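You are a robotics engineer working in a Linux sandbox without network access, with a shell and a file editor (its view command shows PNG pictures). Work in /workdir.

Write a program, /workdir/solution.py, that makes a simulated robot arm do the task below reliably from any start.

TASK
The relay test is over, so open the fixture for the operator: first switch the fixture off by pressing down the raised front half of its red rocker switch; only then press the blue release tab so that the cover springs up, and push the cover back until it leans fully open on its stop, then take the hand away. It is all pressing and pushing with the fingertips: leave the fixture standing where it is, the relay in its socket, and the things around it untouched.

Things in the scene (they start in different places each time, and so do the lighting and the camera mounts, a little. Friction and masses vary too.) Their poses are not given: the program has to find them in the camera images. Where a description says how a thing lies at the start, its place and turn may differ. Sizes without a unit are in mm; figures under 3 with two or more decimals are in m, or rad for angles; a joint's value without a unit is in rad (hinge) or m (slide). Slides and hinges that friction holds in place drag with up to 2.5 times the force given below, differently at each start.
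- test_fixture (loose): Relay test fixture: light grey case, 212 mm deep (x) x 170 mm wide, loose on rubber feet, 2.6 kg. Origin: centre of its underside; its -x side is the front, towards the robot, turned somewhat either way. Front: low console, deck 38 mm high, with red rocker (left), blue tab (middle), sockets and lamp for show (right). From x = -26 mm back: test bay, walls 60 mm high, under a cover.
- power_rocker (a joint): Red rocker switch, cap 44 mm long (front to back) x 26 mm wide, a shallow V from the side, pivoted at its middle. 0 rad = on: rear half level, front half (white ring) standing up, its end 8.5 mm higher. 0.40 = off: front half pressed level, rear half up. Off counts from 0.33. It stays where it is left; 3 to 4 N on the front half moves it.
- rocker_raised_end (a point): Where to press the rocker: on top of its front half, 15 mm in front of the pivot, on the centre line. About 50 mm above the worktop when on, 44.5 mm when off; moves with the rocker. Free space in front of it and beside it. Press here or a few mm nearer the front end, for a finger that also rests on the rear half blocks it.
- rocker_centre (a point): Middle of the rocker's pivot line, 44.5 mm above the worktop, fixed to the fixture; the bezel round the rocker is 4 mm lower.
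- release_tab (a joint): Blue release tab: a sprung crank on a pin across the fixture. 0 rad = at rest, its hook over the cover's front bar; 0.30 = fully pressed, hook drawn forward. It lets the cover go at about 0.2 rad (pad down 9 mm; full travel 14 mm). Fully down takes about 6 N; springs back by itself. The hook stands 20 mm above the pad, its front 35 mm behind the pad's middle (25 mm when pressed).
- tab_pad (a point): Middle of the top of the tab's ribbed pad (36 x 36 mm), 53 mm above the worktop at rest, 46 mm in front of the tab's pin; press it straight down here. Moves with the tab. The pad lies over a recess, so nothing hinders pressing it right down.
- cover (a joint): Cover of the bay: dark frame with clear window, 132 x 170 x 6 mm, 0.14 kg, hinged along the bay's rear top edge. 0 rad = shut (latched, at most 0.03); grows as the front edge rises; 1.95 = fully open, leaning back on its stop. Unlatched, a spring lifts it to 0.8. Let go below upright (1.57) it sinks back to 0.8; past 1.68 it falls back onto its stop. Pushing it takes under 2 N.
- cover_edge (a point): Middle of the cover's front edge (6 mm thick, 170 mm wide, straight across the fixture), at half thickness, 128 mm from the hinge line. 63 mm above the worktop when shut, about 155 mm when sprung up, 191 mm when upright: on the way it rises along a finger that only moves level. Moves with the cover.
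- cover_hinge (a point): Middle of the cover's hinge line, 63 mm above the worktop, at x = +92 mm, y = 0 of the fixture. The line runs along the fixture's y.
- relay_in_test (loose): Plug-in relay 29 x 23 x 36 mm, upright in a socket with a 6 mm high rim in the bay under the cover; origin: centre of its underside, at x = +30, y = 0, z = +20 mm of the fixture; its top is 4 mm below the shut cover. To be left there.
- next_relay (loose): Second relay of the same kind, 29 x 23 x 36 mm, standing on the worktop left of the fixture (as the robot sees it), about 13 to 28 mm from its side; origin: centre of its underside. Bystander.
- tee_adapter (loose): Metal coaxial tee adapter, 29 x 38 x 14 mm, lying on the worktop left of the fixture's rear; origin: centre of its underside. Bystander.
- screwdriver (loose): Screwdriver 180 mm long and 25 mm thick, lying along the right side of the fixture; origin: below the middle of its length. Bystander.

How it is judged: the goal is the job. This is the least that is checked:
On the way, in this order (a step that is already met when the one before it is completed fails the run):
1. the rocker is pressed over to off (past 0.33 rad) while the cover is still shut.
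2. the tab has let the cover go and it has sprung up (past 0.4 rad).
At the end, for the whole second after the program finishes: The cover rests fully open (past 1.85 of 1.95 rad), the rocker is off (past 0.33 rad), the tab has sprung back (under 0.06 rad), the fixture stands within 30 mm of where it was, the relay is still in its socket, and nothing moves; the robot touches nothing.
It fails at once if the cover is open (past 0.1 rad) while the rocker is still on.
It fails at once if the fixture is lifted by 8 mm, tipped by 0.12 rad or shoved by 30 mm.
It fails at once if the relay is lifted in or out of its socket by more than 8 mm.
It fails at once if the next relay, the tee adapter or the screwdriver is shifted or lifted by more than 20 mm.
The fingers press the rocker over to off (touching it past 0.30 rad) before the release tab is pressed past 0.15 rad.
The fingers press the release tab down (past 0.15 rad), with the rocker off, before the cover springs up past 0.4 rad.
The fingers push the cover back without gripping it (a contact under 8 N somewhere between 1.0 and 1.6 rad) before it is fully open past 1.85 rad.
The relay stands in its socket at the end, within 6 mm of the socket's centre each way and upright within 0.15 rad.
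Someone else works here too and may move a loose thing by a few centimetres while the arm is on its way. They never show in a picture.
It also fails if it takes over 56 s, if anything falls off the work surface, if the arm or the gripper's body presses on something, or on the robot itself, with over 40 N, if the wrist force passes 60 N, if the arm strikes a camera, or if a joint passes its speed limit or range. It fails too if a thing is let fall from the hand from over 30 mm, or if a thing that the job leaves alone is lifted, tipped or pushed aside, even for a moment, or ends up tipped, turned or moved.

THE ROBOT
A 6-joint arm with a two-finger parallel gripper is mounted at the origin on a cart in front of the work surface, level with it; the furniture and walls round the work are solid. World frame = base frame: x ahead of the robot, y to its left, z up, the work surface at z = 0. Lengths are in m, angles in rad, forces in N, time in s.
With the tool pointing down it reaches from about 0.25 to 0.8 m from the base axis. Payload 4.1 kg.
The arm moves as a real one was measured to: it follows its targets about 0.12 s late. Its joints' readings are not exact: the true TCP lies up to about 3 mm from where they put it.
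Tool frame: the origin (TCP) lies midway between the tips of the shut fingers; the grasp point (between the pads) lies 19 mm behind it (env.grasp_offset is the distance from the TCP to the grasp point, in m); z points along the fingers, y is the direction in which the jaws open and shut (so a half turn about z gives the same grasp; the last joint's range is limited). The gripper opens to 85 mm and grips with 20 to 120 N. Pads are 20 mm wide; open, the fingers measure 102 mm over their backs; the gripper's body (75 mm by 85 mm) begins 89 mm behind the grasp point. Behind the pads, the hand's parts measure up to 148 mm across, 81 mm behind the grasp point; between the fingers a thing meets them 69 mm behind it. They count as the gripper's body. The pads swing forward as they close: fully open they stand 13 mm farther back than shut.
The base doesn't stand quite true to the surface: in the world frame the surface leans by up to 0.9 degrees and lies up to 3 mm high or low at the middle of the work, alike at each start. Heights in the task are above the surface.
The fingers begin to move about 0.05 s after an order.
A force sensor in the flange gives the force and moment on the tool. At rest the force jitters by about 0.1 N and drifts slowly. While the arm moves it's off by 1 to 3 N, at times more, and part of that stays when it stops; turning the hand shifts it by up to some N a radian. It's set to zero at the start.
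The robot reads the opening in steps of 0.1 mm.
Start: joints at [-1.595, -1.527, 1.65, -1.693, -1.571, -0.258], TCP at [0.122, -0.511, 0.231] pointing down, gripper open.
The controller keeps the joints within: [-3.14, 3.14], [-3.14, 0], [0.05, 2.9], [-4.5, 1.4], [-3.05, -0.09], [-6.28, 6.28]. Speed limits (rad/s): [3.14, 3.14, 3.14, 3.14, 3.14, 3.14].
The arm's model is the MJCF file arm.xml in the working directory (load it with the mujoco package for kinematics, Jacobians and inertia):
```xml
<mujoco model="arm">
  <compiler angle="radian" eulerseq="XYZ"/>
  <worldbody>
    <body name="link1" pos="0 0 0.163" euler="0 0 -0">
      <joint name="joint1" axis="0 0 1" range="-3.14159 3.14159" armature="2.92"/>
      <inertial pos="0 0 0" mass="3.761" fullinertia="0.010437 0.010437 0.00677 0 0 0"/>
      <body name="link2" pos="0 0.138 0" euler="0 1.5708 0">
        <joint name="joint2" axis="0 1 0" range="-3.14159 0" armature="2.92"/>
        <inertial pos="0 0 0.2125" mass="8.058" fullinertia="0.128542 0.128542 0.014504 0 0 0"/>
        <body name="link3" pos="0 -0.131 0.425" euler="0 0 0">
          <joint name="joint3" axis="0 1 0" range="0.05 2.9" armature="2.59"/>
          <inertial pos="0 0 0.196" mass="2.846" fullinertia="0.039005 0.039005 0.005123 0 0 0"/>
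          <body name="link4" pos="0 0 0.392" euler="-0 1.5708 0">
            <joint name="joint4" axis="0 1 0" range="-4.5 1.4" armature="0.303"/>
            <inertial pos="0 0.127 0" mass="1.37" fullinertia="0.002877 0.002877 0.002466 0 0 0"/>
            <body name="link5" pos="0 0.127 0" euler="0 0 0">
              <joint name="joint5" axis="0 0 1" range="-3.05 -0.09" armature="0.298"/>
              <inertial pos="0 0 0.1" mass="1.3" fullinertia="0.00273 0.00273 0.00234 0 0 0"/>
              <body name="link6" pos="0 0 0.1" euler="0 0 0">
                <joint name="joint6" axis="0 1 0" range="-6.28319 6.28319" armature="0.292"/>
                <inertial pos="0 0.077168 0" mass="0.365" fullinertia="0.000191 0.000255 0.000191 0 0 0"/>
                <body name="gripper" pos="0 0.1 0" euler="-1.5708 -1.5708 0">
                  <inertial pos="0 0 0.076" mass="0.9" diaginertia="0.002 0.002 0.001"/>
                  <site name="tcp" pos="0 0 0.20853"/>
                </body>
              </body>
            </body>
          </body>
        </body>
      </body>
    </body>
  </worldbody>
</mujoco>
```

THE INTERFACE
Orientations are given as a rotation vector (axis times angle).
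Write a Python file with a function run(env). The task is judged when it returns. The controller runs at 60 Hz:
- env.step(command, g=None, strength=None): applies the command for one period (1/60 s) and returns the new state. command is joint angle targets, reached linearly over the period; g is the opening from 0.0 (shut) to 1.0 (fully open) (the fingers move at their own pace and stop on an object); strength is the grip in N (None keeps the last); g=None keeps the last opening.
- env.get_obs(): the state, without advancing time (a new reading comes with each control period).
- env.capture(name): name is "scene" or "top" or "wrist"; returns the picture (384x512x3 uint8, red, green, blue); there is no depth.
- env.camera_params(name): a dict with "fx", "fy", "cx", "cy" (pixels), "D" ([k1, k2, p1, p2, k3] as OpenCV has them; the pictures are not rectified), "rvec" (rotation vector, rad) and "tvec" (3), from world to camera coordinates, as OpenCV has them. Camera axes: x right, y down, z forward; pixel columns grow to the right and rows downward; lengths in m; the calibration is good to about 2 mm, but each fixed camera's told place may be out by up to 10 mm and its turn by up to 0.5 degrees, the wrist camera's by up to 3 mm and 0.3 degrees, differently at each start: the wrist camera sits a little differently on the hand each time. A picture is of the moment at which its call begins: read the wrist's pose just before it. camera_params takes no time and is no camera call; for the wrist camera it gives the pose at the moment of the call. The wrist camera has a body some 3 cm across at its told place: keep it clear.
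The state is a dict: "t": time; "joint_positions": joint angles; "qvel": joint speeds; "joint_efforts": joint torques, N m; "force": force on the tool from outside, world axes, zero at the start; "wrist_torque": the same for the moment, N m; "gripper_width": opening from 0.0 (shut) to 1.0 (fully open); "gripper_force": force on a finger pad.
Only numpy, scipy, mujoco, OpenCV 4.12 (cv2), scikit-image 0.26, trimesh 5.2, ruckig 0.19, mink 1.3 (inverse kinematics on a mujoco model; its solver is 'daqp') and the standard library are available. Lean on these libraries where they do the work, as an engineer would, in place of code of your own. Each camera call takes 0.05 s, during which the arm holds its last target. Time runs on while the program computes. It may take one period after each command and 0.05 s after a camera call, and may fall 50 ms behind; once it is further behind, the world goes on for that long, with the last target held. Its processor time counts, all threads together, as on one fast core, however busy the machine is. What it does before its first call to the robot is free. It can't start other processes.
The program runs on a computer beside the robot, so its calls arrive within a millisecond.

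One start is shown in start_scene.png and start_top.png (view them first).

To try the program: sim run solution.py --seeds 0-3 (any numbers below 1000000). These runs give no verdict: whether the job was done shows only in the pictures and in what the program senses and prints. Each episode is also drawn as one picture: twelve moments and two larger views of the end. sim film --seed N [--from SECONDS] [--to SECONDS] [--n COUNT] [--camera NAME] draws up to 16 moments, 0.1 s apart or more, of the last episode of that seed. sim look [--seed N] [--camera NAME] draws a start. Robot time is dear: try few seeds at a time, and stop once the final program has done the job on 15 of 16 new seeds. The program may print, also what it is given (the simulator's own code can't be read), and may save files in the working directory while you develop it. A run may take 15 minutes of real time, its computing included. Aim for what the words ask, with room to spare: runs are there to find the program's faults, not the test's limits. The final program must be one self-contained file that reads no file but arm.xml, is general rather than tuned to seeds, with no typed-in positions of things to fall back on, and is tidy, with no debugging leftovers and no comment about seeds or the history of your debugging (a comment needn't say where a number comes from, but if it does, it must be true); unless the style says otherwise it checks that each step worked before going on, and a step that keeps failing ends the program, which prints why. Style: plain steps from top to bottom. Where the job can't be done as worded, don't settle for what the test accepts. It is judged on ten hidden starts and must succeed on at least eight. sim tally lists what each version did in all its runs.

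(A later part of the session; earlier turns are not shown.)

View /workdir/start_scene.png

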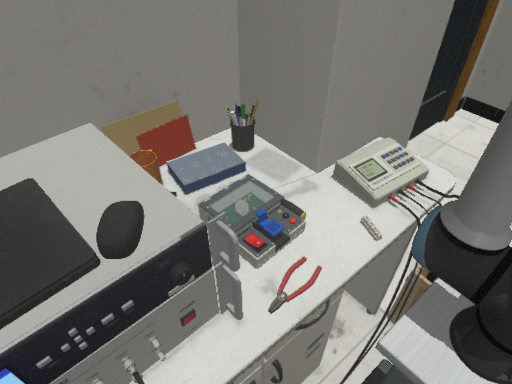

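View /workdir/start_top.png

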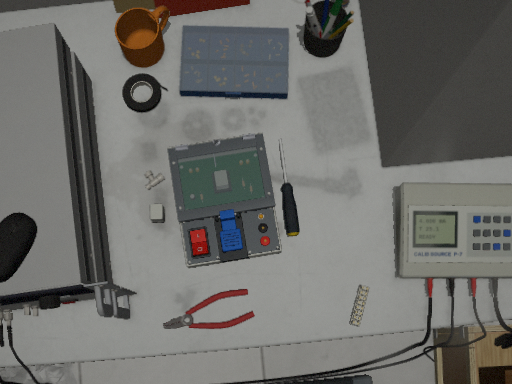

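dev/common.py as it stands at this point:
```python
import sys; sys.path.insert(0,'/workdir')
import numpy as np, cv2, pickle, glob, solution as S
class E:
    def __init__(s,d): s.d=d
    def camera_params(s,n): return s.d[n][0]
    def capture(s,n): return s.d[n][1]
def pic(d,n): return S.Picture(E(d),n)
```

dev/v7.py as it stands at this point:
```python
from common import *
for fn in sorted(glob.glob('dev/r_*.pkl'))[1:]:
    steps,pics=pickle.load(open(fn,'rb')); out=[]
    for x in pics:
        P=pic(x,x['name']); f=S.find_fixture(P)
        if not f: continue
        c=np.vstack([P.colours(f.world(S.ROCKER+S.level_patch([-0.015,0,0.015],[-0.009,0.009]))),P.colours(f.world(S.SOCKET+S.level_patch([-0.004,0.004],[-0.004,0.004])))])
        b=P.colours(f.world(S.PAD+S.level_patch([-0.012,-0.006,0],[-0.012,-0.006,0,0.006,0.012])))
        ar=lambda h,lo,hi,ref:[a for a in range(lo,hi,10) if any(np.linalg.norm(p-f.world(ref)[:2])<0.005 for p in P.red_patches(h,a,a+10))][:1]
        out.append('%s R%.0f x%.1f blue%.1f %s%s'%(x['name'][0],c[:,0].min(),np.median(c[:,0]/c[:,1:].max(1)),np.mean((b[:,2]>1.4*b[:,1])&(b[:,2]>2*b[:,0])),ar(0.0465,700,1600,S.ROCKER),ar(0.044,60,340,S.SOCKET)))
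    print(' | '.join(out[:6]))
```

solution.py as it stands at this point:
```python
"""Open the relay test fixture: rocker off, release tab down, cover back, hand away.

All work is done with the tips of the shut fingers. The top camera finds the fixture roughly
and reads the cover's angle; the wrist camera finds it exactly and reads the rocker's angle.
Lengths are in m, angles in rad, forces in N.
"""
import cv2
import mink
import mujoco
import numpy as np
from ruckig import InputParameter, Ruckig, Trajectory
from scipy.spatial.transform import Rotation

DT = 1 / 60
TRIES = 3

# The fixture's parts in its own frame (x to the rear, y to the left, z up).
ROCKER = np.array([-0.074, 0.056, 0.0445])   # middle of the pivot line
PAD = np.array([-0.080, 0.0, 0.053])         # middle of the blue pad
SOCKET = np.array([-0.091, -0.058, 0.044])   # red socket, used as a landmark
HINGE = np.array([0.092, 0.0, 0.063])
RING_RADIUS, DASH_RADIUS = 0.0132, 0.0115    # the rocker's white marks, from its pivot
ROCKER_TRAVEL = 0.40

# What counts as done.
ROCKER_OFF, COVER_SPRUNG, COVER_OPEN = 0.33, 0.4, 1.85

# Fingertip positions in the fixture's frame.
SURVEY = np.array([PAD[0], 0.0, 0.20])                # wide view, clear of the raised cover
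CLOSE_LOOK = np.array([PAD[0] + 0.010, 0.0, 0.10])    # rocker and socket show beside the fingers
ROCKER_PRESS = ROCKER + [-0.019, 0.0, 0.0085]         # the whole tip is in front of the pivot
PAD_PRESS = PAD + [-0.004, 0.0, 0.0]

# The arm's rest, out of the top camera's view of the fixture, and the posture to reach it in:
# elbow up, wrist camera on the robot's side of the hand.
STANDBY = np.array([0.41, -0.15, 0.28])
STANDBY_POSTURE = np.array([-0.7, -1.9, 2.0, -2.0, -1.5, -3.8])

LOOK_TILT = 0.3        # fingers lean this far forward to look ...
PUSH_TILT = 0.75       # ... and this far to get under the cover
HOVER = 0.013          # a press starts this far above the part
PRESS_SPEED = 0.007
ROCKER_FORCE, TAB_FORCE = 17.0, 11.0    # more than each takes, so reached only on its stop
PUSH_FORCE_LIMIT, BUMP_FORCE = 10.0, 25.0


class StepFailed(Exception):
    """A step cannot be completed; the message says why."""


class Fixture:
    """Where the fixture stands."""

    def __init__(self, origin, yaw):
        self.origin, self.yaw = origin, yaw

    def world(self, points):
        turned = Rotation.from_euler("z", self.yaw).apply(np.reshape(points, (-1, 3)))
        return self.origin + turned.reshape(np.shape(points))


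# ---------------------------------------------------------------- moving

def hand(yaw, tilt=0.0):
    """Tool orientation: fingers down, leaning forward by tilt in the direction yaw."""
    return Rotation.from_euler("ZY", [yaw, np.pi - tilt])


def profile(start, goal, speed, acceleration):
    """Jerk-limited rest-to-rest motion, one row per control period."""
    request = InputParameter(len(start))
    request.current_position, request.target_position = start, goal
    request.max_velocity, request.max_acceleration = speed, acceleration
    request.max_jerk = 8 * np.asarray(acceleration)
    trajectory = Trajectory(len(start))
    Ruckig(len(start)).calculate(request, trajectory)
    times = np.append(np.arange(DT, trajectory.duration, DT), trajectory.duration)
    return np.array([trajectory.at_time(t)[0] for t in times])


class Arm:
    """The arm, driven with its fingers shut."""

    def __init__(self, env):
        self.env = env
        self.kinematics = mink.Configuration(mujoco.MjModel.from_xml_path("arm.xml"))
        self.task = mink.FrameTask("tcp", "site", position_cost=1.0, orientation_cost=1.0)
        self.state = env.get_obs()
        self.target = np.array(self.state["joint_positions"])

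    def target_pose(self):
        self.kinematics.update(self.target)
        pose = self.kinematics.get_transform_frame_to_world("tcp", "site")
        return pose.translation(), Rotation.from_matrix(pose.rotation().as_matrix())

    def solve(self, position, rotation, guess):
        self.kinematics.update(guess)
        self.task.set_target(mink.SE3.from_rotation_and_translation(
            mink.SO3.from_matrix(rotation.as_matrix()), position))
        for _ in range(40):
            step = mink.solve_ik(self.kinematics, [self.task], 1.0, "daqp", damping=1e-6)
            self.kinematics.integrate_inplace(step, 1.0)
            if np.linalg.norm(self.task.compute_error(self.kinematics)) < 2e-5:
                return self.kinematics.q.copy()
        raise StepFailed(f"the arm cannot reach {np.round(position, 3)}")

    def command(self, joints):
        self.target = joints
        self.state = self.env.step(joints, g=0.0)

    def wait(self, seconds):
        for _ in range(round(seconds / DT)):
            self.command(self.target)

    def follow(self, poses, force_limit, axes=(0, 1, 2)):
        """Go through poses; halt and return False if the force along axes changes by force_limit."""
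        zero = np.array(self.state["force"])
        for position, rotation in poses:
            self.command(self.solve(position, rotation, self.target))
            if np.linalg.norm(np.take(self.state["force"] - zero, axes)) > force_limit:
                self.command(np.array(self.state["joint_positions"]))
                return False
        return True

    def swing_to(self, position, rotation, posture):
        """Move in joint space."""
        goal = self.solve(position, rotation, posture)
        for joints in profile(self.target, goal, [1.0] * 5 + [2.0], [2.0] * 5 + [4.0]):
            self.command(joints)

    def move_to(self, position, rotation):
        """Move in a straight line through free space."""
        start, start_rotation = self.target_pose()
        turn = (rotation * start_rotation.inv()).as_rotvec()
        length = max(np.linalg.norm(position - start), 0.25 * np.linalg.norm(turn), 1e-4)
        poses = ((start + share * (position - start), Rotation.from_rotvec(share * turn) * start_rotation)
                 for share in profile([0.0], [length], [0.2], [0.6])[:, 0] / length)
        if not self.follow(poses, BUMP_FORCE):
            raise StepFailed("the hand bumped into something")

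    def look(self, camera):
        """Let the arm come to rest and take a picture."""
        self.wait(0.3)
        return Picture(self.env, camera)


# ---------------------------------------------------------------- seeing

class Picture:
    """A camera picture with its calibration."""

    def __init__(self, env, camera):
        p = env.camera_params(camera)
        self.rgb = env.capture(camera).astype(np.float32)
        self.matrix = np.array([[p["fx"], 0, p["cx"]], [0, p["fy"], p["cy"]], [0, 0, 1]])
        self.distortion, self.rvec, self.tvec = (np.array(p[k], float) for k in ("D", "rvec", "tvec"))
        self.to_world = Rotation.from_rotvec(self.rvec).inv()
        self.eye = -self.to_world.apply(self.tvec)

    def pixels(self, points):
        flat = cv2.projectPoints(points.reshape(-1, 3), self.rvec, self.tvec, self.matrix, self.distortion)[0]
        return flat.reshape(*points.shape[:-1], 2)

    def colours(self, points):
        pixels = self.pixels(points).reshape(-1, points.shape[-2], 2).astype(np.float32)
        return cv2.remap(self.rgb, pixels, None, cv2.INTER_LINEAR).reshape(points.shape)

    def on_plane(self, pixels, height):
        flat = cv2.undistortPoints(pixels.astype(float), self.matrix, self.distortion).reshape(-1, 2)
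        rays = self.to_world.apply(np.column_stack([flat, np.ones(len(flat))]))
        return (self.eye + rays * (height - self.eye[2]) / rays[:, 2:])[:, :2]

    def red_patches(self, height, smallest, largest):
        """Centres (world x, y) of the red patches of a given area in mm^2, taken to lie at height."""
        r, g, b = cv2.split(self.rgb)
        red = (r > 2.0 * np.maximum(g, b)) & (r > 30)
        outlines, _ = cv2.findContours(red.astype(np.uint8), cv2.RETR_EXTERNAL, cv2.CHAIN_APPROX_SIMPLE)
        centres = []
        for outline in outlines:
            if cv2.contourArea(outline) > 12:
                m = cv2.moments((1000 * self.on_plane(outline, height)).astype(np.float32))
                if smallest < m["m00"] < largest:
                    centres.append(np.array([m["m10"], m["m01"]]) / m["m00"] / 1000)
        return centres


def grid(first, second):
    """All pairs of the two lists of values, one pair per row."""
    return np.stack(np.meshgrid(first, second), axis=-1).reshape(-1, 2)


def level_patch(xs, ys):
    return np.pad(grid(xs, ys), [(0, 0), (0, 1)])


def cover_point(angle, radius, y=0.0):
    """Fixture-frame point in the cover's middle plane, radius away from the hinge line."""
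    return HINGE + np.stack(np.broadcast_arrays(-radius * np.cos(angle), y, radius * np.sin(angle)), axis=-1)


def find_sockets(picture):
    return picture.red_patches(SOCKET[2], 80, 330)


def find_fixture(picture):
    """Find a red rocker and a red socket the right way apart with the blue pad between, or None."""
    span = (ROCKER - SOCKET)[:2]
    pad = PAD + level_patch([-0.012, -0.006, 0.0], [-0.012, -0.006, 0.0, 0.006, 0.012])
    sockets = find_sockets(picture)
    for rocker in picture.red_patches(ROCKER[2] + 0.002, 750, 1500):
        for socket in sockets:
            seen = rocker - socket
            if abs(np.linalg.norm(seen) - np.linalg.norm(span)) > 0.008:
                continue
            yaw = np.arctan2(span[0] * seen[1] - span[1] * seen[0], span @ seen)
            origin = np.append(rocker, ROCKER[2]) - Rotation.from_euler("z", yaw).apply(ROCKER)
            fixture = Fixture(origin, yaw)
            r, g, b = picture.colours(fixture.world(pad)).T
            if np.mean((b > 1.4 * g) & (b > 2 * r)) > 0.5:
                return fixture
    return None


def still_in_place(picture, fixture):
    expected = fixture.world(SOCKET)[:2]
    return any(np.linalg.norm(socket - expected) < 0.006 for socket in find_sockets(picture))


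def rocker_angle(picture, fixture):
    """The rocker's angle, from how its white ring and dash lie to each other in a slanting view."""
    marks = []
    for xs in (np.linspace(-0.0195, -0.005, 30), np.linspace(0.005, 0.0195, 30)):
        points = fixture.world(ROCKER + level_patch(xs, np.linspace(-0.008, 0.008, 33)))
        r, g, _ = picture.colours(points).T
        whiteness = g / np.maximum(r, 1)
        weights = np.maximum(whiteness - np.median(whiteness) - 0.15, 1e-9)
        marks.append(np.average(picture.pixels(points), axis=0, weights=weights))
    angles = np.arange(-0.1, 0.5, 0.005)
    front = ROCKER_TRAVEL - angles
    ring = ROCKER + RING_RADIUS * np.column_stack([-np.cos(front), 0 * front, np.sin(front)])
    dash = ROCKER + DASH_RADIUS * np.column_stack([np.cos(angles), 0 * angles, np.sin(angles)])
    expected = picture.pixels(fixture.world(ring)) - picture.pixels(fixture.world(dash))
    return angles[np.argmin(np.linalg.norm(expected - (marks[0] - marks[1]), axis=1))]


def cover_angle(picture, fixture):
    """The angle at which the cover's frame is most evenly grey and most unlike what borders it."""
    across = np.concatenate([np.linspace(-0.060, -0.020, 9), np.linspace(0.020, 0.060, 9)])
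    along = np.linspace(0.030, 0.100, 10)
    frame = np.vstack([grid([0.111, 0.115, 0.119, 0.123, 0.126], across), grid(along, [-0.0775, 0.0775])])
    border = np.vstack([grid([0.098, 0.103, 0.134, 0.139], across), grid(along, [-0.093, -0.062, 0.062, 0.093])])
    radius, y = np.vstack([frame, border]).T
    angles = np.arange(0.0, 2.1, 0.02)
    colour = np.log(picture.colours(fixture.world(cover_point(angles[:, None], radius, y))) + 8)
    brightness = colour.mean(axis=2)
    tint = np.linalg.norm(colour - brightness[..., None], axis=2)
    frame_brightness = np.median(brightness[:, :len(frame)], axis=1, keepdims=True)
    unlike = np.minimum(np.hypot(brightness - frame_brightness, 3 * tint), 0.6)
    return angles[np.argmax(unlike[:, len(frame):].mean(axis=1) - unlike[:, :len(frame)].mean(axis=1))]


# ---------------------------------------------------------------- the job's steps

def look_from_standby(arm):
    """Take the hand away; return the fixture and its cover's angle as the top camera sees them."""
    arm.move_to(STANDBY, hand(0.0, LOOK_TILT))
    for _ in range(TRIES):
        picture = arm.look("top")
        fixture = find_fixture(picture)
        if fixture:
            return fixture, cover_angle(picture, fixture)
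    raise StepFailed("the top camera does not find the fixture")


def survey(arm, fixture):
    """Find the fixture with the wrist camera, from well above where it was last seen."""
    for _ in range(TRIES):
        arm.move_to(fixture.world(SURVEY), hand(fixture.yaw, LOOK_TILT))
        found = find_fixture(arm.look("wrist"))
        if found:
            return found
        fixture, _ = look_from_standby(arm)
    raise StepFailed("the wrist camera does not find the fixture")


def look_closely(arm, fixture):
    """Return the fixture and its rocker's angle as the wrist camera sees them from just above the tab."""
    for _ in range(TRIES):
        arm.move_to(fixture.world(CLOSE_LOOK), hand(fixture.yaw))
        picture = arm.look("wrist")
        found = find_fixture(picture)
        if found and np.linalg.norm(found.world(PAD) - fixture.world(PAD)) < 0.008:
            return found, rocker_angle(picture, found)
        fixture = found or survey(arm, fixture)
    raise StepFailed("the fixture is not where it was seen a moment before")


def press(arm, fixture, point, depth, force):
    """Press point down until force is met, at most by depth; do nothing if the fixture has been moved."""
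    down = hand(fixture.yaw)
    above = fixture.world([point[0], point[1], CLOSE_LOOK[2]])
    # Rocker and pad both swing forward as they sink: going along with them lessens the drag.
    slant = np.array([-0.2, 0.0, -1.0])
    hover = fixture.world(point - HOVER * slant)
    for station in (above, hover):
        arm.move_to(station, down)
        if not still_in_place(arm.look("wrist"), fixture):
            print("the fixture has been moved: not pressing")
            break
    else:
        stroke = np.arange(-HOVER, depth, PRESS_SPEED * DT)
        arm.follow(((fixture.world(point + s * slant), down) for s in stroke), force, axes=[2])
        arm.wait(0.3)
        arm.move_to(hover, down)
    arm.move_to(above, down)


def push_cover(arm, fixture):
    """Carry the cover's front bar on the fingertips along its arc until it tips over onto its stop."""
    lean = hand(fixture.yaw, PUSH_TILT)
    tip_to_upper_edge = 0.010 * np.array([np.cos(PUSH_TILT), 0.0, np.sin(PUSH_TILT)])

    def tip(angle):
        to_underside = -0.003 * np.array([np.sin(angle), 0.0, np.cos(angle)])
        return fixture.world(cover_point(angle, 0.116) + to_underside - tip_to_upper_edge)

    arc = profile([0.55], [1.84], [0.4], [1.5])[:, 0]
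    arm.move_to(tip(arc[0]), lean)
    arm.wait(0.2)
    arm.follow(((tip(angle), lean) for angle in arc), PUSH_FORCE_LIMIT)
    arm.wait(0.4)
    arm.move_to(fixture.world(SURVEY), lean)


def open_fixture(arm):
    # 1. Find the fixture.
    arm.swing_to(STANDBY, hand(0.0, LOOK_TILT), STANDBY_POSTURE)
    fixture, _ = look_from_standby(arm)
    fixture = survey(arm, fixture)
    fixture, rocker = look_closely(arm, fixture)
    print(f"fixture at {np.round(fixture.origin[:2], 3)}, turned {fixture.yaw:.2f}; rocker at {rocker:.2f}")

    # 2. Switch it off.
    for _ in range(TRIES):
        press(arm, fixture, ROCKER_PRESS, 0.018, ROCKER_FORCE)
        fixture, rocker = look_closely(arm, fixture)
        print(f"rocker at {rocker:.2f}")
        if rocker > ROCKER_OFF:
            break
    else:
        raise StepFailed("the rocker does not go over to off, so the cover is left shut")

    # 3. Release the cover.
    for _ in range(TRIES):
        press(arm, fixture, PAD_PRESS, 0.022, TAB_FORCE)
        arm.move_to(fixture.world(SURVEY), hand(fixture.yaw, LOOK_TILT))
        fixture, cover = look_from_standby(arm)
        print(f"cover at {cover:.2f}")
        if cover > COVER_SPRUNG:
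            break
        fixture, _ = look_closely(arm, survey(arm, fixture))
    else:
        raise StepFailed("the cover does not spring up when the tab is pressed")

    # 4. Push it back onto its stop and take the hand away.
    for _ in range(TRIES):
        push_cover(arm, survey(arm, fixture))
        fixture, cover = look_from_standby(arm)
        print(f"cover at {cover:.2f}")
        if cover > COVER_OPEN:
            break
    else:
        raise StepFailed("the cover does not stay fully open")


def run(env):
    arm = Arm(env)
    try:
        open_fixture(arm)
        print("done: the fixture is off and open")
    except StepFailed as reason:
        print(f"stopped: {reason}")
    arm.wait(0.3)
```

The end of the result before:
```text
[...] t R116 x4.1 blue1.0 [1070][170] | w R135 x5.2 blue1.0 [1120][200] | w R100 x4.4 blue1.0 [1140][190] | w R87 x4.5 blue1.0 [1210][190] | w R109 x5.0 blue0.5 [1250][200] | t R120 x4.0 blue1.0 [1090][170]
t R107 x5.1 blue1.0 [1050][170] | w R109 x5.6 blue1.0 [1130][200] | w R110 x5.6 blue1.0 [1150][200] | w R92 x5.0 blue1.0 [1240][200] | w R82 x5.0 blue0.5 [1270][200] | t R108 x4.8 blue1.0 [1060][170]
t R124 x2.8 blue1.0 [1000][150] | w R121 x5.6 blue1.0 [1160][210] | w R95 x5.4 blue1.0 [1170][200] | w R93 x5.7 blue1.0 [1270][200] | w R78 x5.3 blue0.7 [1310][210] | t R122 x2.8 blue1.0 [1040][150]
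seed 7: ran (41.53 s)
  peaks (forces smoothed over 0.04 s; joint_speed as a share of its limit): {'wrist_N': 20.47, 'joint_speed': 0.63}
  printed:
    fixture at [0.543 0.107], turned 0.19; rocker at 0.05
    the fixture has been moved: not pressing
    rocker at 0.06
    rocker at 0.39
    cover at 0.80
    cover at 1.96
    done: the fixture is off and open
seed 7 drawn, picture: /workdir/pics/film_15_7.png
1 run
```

```bash
cd /workdir; python - <<'E'
s=open('solution.py').read()
s=s.replace("        red = (r > 2.0 * np.maximum(g, b)) & (r > 30)\n","        not_orange = g - b < 0.25 * (r - g)\n        red = (r > 1.6 * np.maximum(g, b)) & (r > 30) & not_orange\n")
s=s.replace("750, 1500)","750, 1600)").replace("(b > 1.4 * g) & (b > 2 * r)","(b > 1.25 * g) & (b > 1.6 * r)")
open('solution.py','w').write(s)
E
cat > dev/v8.py <<'E'
from common import *
for fn in sorted(glob.glob('dev/r_*.pkl'))[1:]:
    steps,pics=pickle.load(open(fn,'rb'))
    for gain,add in ((1,0),(0.6,0),(1,35)):
        out=[]
        for i in (0,1,2,4,6,7,9):
            x=pics[i]; P=pic(x,x['name']); P.rgb=np.minimum(P.rgb*gain+add,255).astype(np.float32); f=S.find_fixture(P)
            out.append('MISS' if not f else '%.0f,%.0f,%.2f:%.2f'%(*(1000*f.origin[:2]),f.yaw,(S.cover_angle if x['name']=='top' else S.rocker_angle)(P,f)))
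        print(gain,add,' '.join(out))
E
python dev/v8.py
```

```text
1 0 548,44,0.25:0.02 551,52,0.24:0.02 550,53,0.25:0.01 550,53,0.25:0.39 548,45,0.25:0.82 550,52,0.25:0.40 548,45,0.25:1.96
0.6 0 548,44,0.25:0.02 551,52,0.24:0.02 550,53,0.25:0.01 550,53,0.25:0.39 548,44,0.25:0.80 550,52,0.24:0.40 548,45,0.25:1.96
1 35 548,45,0.26:0.00 550,52,0.24:0.02 550,53,0.25:0.01 550,53,0.25:0.39 548,45,0.26:0.80 550,52,0.25:0.40 548,45,0.25:1.96
1 0 579,49,-0.23:0.02 576,46,-0.24:0.00 575,46,-0.23:-0.00 575,46,-0.24:0.38 579,48,-0.23:0.80 576,46,-0.24:0.41 579,49,-0.23:1.96
0.6 0 579,48,-0.23:0.00 576,46,-0.24:0.01 575,46,-0.23:-0.00 575,46,-0.24:0.38 579,49,-0.23:0.80 576,46,-0.24:0.41 579,49,-0.23:1.96
1 35 579,48,-0.23:0.00 576,46,-0.24:0.00 575,46,-0.23:-0.00 575,46,-0.24:0.38 579,49,-0.23:0.80 576,46,-0.24:0.41 579,49,-0.23:1.98
1 0 546,157,-0.14:0.02 558,143,-0.14:0.02 557,144,-0.14:0.02 557,143,-0.14:0.40 546,157,-0.14:0.80 558,143,-0.14:0.43 546,157,-0.14:1.96
0.6 0 547,157,-0.14:0.00 558,143,-0.14:0.02 558,144,-0.14:0.02 558,144,-0.14:0.40 546,157,-0.14:0.80 558,143,-0.14:0.43 546,157,-0.14:1.96
1 35 547,157,-0.14:0.02 558,143,-0.14:0.02 558,143,-0.14:0.03 558,143,-0.14:0.40 546,157,-0.14:0.80 559,143,-0.15:0.44 546,157,-0.14:1.96
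1 0 562,101,0.16:0.02 574,98,0.16:0.01 572,98,0.17:0.02 573,98,0.16:0.39 562,101,0.16:0.80 574,98,0.16:0.39 562,101,0.16:1.94
0.6 0 563,101,0.15:0.02 574,98,0.16:0.01 572,99,0.17:0.02 573,98,0.16:0.38 562,101,0.16:0.80 574,98,0.16:0.39 562,101,0.16:1.94
1 35 562,101,0.16:0.02 574,98,0.16:0.01 572,98,0.17:0.03 573,98,0.16:0.40 562,101,0.16:0.80 574,98,0.16:0.39 562,101,0.16:1.94
1 0 520,50,-0.09:0.00 522,51,-0.09:0.00 521,52,-0.08:-0.00 522,52,-0.08:0.38 519,51,-0.08:0.80 522,51,-0.09:0.37 519,51,-0.08:1.94
0.6 0 520,50,-0.09:0.00 522,51,-0.09:0.01 522,52,-0.08:-0.00 522,52,-0.09:0.39 519,50,-0.08:0.80 522,51,-0.09:0.39 519,51,-0.08:1.94
1 35 520,50,-0.09:0.00 522,51,-0.09:0.00 521,52,-0.08:-0.00 522,51,-0.09:0.39 520,51,-0.08:0.80 522,51,-0.09:0.38 520,51,-0.08:1.94
1 0 562,161,0.20:0.02 566,165,0.19:0.03 565,166,0.20:0.05 565,166,0.19:0.42 562,161,0.20:0.80 565,166,0.20:0.43 562,161,0.20:1.96
0.6 0 562,161,0.20:0.02 566,165,0.19:0.03 565,166,0.20:0.05 565,166,0.19:0.42 562,161,0.20:0.80 566,166,0.19:0.44 562,161,0.20:1.96
1 35 562,161,0.20:0.02 565,165,0.19:0.03 565,166,0.20:0.05 565,166,0.19:0.42 562,161,0.20:0.80 566,165,0.19:0.43 562,161,0.20:1.96
```

```bash
cd /workdir; sim run solution.py --seeds 100-115 | grep -v 'printed:'
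```

```text
seed 100: ran (35.43 s)
  peaks (forces smoothed over 0.04 s; joint_speed as a share of its limit): {'wrist_N': 20.33, 'joint_speed': 0.64}
    fixture at [0.546 0.066], turned -0.01; rocker at 0.02
    rocker at 0.41
    cover at 0.80
    cover at 1.96
    done: the fixture is off and open
seed 101: ran (35.53 s)
  peaks (forces smoothed over 0.04 s; joint_speed as a share of its limit): {'wrist_N': 21.81, 'joint_speed': 0.63}
    fixture at [0.546 0.071], turned 0.06; rocker at 0.02
    rocker at 0.40
    cover at 0.80
    cover at 1.94
    done: the fixture is off and open
seed 102: ran (36.58 s)
  peaks (forces smoothed over 0.04 s; joint_speed as a share of its limit): {'wrist_N': 20.42, 'joint_speed': 0.63}
    fixture at [0.536 0.104], turned -0.07; rocker at 0.01
    rocker at 0.39
    cover at 0.80
    cover at 1.96
    done: the fixture is off and open
seed 103: ran (37.45 s)
  peaks (forces smoothed over 0.04 s; joint_speed as a share of its limit): {'wrist_N': 19.94, 'joint_speed': 0.63}
    fixture at [0.544 0.177], turned 0.13; rocker at 0.04
    rocker at 0.39
    cover at 0.78
    cover at 1.94
    done: the fixture is off and open
seed 104: ran (36.07 s)
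  peaks (forces smoothed over 0.04 s; joint_speed as a share of its limit): {'wrist_N': 20.15, 'joint_speed': 0.63}
    fixture at [0.571 0.044], turned -0.34; rocker at 0.02
    rocker at 0.39
    cover at 0.80
    cover at 1.94
    done: the fixture is off and open
seed 105: ran (38.63 s)
  peaks (forces smoothed over 0.04 s; joint_speed as a share of its limit): {'wrist_N': 19.84, 'joint_speed': 0.63}
    fixture at [0.592 0.195], turned -0.08; rocker at 0.03
    rocker at 0.40
    cover at 0.80
    cover at 1.94
    done: the fixture is off and open
seed 106: ran (34.85 s)
  peaks (forces smoothed over 0.04 s; joint_speed as a share of its limit): {'wrist_N': 19.48, 'joint_speed': 0.63}
    fixture at [0.547 0.03 ], turned 0.11; rocker at 0.03
    rocker at 0.40
    cover at 0.80
    cover at 1.96
    done: the fixture is off and open
seed 107: ran (34.97 s)
  peaks (forces smoothed over 0.04 s; joint_speed as a share of its limit): {'wrist_N': 19.03, 'joint_speed': 0.63}
    fixture at [0.564 0.03 ], turned 0.20; rocker at 0.03
    rocker at 0.38
    cover at 0.80
    cover at 1.94
    done: the fixture is off and open
seed 108: ran (35.75 s)
  peaks (forces smoothed over 0.04 s; joint_speed as a share of its limit): {'wrist_N': 19.9, 'joint_speed': 0.63}
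    fixture at [0.58  0.063], turned 0.10; rocker at 0.02
    rocker at 0.39
    cover at 0.80
    cover at 1.96
    done: the fixture is off and open
seed 109: ran (36.85 s)
  peaks (forces smoothed over 0.04 s; joint_speed as a share of its limit): {'wrist_N': 19.45, 'joint_speed': 0.63}
    fixture at [0.577 0.107], turned -0.20; rocker at 0.03
    rocker at 0.40
    cover at 0.80
    cover at 1.96
    done: the fixture is off and open
seed 110: ran (37.58 s)
  peaks (forces smoothed over 0.04 s; joint_speed as a share of its limit): {'wrist_N': 19.88, 'joint_speed': 0.63}
    fixture at [0.569 0.174], turned 0.04; rocker at 0.02
    rocker at 0.39
    cover at 0.80
    cover at 1.94
    done: the fixture is off and open
seed 111: ran (34.73 s)
  peaks (forces smoothed over 0.04 s; joint_speed as a share of its limit): {'wrist_N': 19.74, 'joint_speed': 0.63}
    fixture at [0.531 0.03 ], turned 0.04; rocker at 0.01
    rocker at 0.40
    cover at 0.80
    cover at 1.96
    done: the fixture is off and open
seed 112: ran (37.33 s)
  peaks (forces smoothed over 0.04 s; joint_speed as a share of its limit): {'wrist_N': 20.54, 'joint_speed': 0.63}
    fixture at [0.524 0.156], turned -0.07; rocker at 0.04
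    rocker at 0.39
    cover at 0.80
    cover at 1.96
    done: the fixture is off and open
seed 113: ran (35.83 s)
  peaks (forces smoothed over 0.04 s; joint_speed as a share of its limit): {'wrist_N': 19.39, 'joint_speed': 0.63}
    fixture at [0.598 0.032], turned 0.09; rocker at 0.03
    rocker at 0.39
    cover at 0.80
    cover at 1.94
    done: the fixture is off and open
seed 114: ran (35.22 s)
  peaks (forces smoothed over 0.04 s; joint_speed as a share of its limit): {'wrist_N': 19.16, 'joint_speed': 0.63}
    fixture at [0.564 0.032], turned -0.01; rocker at -0.00
    rocker at 0.38
    cover at 0.80
    cover at 1.96
    done: the fixture is off and open
seed 115: ran (35.1 s)
  peaks (forces smoothed over 0.04 s; joint_speed as a share of its limit): {'wrist_N': 19.99, 'joint_speed': 0.63}
    fixture at [0.564 0.025], turned 0.18; rocker at 0.01
    rocker at 0.38
    cover at 0.78
    cover at 1.94
    done: the fixture is off and open
seed 100 drawn, picture: /workdir/pics/film_31_100.png
seed 101 drawn, picture: /workdir/pics/film_31_101.png
seed 102 drawn, picture: /workdir/pics/film_31_102.png
seed 103 drawn, picture: /workdir/pics/film_31_103.png
seed 104 drawn, picture: /workdir/pics/film_31_104.png
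seed 105 drawn, picture: /workdir/pics/film_31_105.png
seed 106 drawn, picture: /workdir/pics/film_31_106.png
seed 107 drawn, picture: /workdir/pics/film_31_107.png
seed 108 drawn, picture: /workdir/pics/film_31_108.png
seed 109 drawn, picture: /workdir/pics/film_31_109.png
seed 110 drawn, picture: /workdir/pics/film_31_110.png
seed 111 drawn, picture: /workdir/pics/film_31_111.png
seed 112 drawn, picture: /workdir/pics/film_31_112.png
seed 113 drawn, picture: /workdir/pics/film_31_113.png
seed 114 drawn, picture: /workdir/pics/film_31_114.png
seed 115 drawn, picture: /workdir/pics/film_31_115.png
16 run
```

```bash
cd /workdir; python - <<'E'
import cv2,numpy as np
A=[cv2.imread(f'pics/film_31_{s}.png') for s in range(100,116)]
t=[cv2.resize(a[740:1020,760:1080],None,fx=1.4,fy=1.4,interpolation=cv2.INTER_CUBIC) for a in A]
cv2.imwrite('dev/a.png',np.vstack([np.hstack(t[i:i+4]) for i in range(0,16,4)]))
t=[cv2.resize(np.hstack([a[70:160,90:200],a[520:610,990:1100]]),None,fx=2,fy=2,interpolation=cv2.INTER_CUBIC) for a in A]
cv2.imwrite('dev/b.png',np.vstack([np.hstack(t[i:i+4]) for i in range(0,16,4)]))
E
sim film --seed 105 --from 26 --to 34 --n 12; sim tally; cat solution.py | sed -n 215,300p
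```

View /workdir/dev/a.png

View /workdir/dev/b.png

```text
picture: /workdir/pics/part_0_105.png
version 1, dev/p0.py: 6 runs, on seeds 0-5; peak wrist force 0 N, highest fall 0 mm, largest shift of a thing to be left alone 0 mm
version 2, dev/p1.py: 1 runs, on seeds 0; peak wrist force 1 N, highest fall 0 mm, largest shift of a thing to be left alone 0 mm
version 3, dev/rec.py: 1 runs, on seeds 0; peak wrist force 16 N, highest fall 0 mm, largest shift of a thing to be left alone 0 mm
version 4, dev/rec.py: 6 runs, on seeds 1-6; peak wrist force 22 N, highest fall 0 mm, largest shift of a thing to be left alone 0 mm
version 5, dev/fake.py: 1 runs, on seeds 7; peak wrist force 20 N, highest fall 0 mm, largest shift of a thing to be left alone 0 mm
version 6, solution.py as it stands: 16 runs, on seeds 100-115; peak wrist force 22 N, highest fall 0 mm, largest shift of a thing to be left alone 0 mm
                continue
            yaw = np.arctan2(span[0] * seen[1] - span[1] * seen[0], span @ seen)
            origin = np.append(rocker, ROCKER[2]) - Rotation.from_euler("z", yaw).apply(ROCKER)
            fixture = Fixture(origin, yaw)
            r, g, b = picture.colours(fixture.world(pad)).T
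            if np.mean((b > 1.25 * g) & (b > 1.6 * r)) > 0.5:
                return fixture
    return None


def still_in_place(picture, fixture):
    expected = fixture.world(SOCKET)[:2]
    return any(np.linalg.norm(socket - expected) < 0.006 for socket in find_sockets(picture))


def rocker_angle(picture, fixture):
    """The rocker's angle, from how its white ring and dash lie to each other in a slanting view."""
    marks = []
    for xs in (np.linspace(-0.0195, -0.005, 30), np.linspace(0.005, 0.0195, 30)):
        points = fixture.world(ROCKER + level_patch(xs, np.linspace(-0.008, 0.008, 33)))
        r, g, _ = picture.colours(points).T
        whiteness = g / np.maximum(r, 1)
        weights = np.maximum(whiteness - np.median(whiteness) - 0.15, 1e-9)
        marks.append(np.average(picture.pixels(points), axis=0, weights=weights))
    angles = np.arange(-0.1, 0.5, 0.005)
    front = ROCKER_TRAVEL - angles
    ring = ROCKER + RING_RADIUS * np.column_stack([-np.cos(front), 0 * front, np.sin(front)])
    dash = ROCKER + DASH_RADIUS * np.column_stack([np.cos(angles), 0 * angles, np.sin(angles)])
    expected = picture.pixels(fixture.world(ring)) - picture.pixels(fixture.world(dash))
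    return angles[np.argmin(np.linalg.norm(expected - (marks[0] - marks[1]), axis=1))]


def cover_angle(picture, fixture):
    """The angle at which the cover's frame is most evenly grey and most unlike what borders it."""
    across = np.concatenate([np.linspace(-0.060, -0.020, 9), np.linspace(0.020, 0.060, 9)])
    along = np.linspace(0.030, 0.100, 10)
    frame = np.vstack([grid([0.111, 0.115, 0.119, 0.123, 0.126], across), grid(along, [-0.0775, 0.0775])])
    border = np.vstack([grid([0.098, 0.103, 0.134, 0.139], across), grid(along, [-0.093, -0.062, 0.062, 0.093])])
    radius, y = np.vstack([frame, border]).T
    angles = np.arange(0.0, 2.1, 0.02)
    colour = np.log(picture.colours(fixture.world(cover_point(angles[:, None], radius, y))) + 8)
    brightness = colour.mean(axis=2)
    tint = np.linalg.norm(colour - brightness[..., None], axis=2)
    frame_brightness = np.median(brightness[:, :len(frame)], axis=1, keepdims=True)
    unlike = np.minimum(np.hypot(brightness - frame_brightness, 3 * tint), 0.6)
    return angles[np.argmax(unlike[:, len(frame):].mean(axis=1) - unlike[:, :len(frame)].mean(axis=1))]


# ---------------------------------------------------------------- the job's steps

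def look_from_standby(arm):
    """Take the hand away; return the fixture and its cover's angle as the top camera sees them."""
    arm.move_to(STANDBY, hand(0.0, LOOK_TILT))
    for _ in range(TRIES):
        picture = arm.look("top")
        fixture = find_fixture(picture)
        if fixture:
            return fixture, cover_angle(picture, fixture)
    raise StepFailed("the top camera does not find the fixture")


def survey(arm, fixture):
    """Find the fixture with the wrist camera, from well above where it was last seen."""
    for _ in range(TRIES):
        arm.move_to(fixture.world(SURVEY), hand(fixture.yaw, LOOK_TILT))
        found = find_fixture(arm.look("wrist"))
        if found:
            return found
        fixture, _ = look_from_standby(arm)
    raise StepFailed("the wrist camera does not find the fixture")


def look_closely(arm, fixture):
    """Return the fixture and its rocker's angle as the wrist camera sees them from just above the tab."""
    for _ in range(TRIES):
        arm.move_to(fixture.world(CLOSE_LOOK), hand(fixture.yaw))
        picture = arm.look("wrist")
        found = find_fixture(picture)
        if found and np.linalg.norm(found.world(PAD) - fixture.world(PAD)) < 0.008:
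            return found, rocker_angle(picture, found)
        fixture = found or survey(arm, fixture)
    raise StepFailed("the fixture is not where it was seen a moment before")


def press(arm, fixture, point, depth, force):
    """Press point down until force is met, at most by depth; do nothing if the fixture has been moved."""
```

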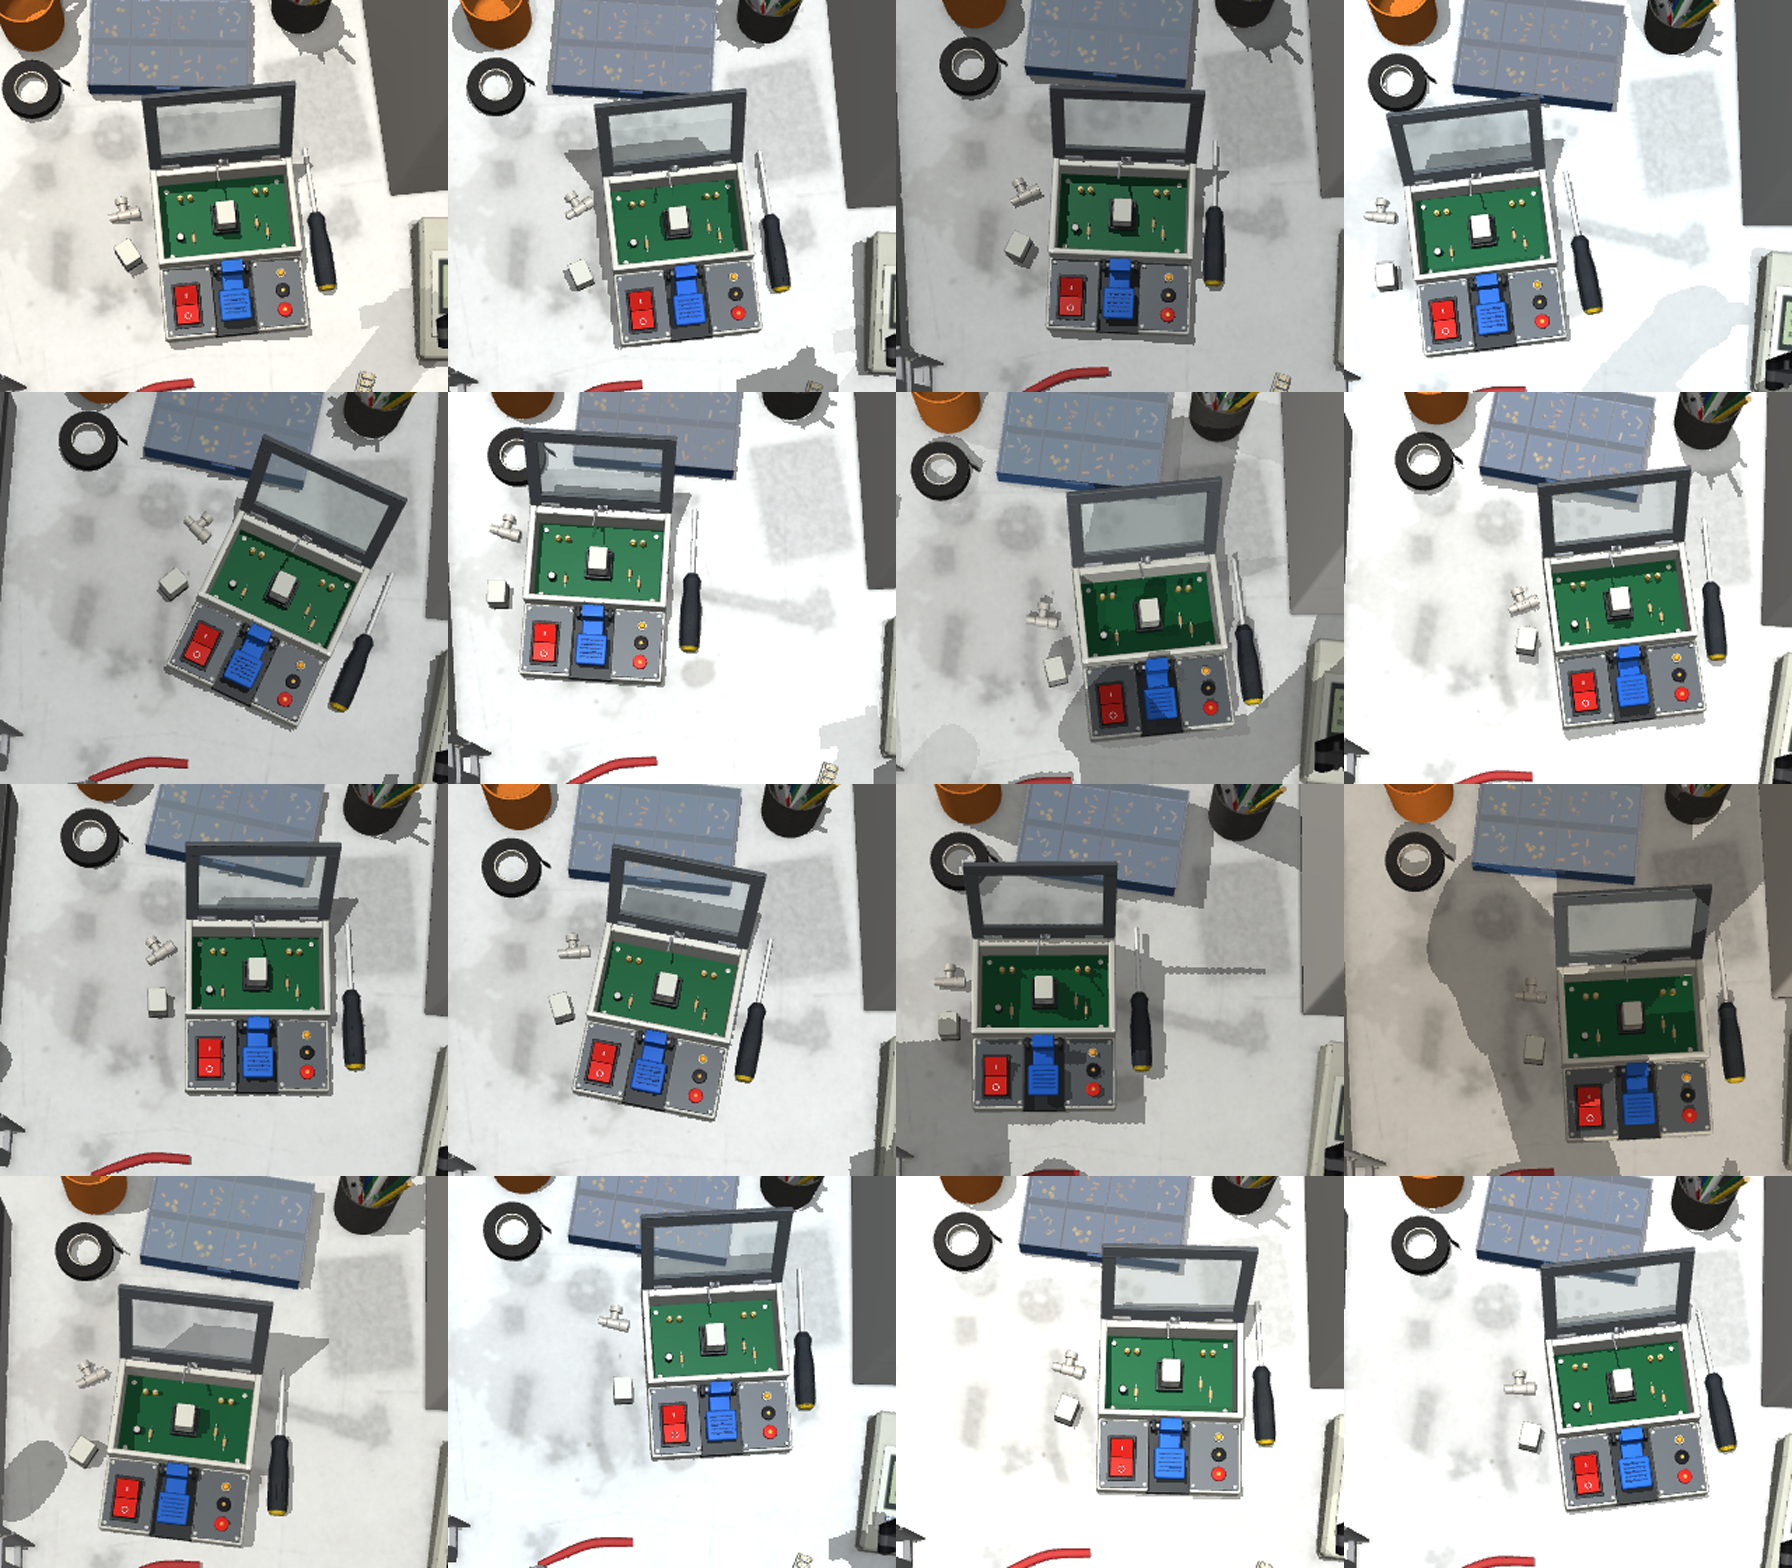

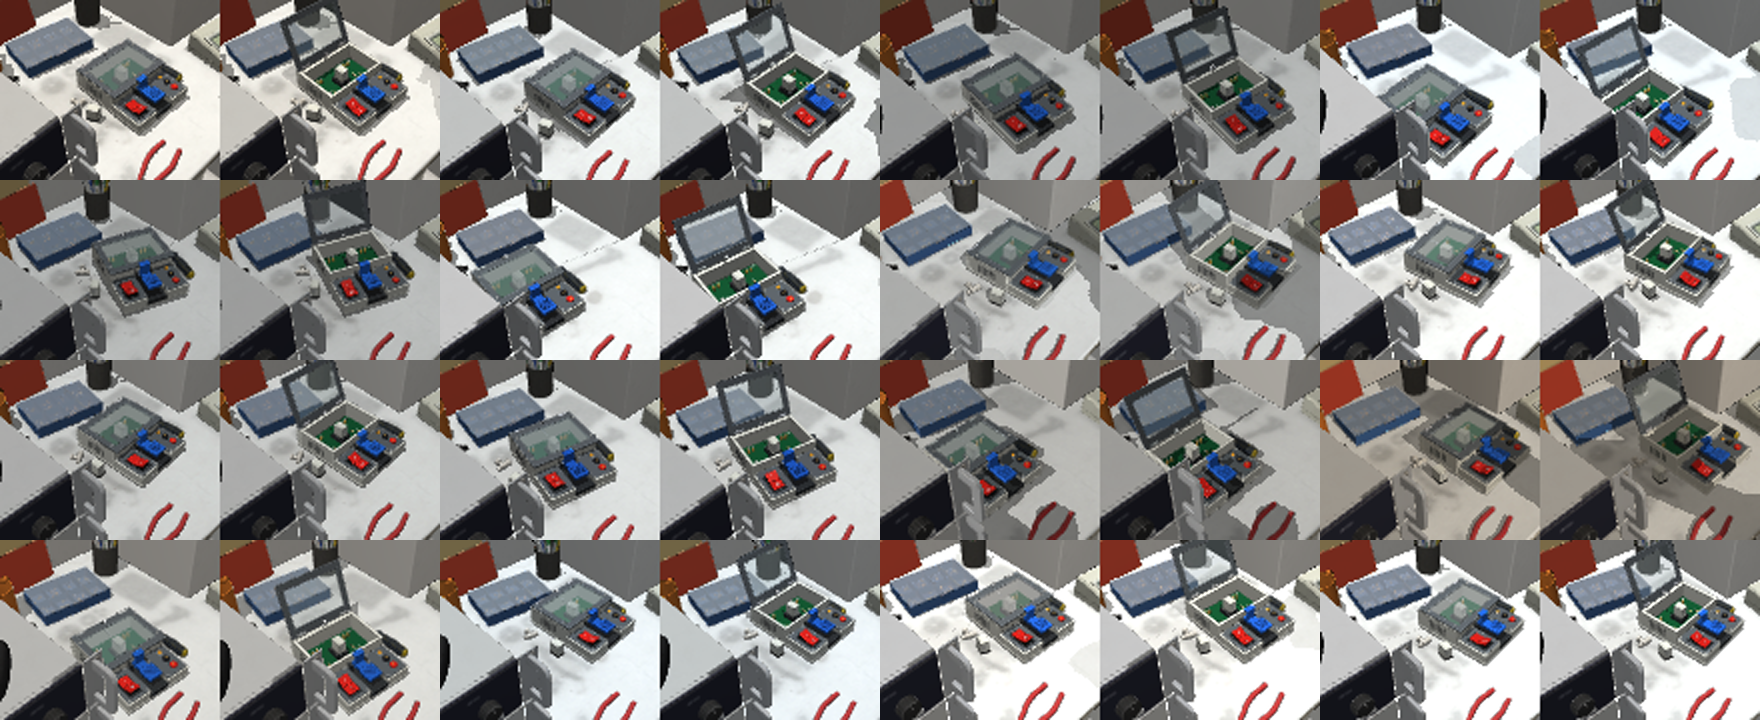

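View /workdir/pics/part_0_105.png

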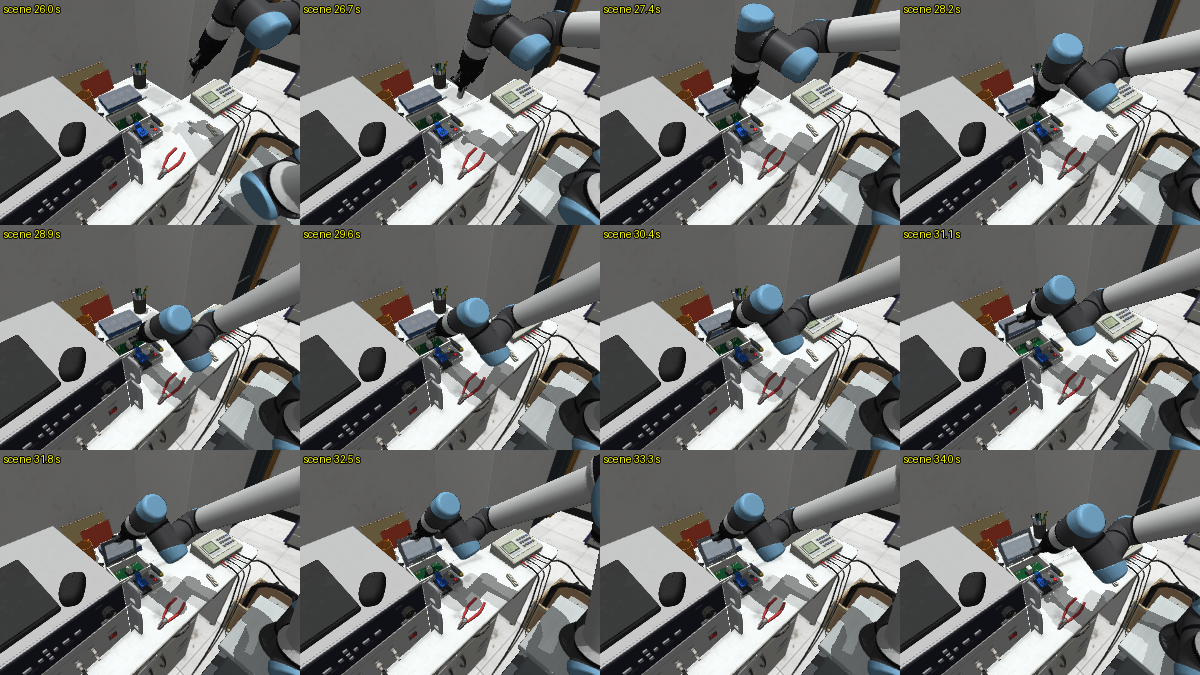

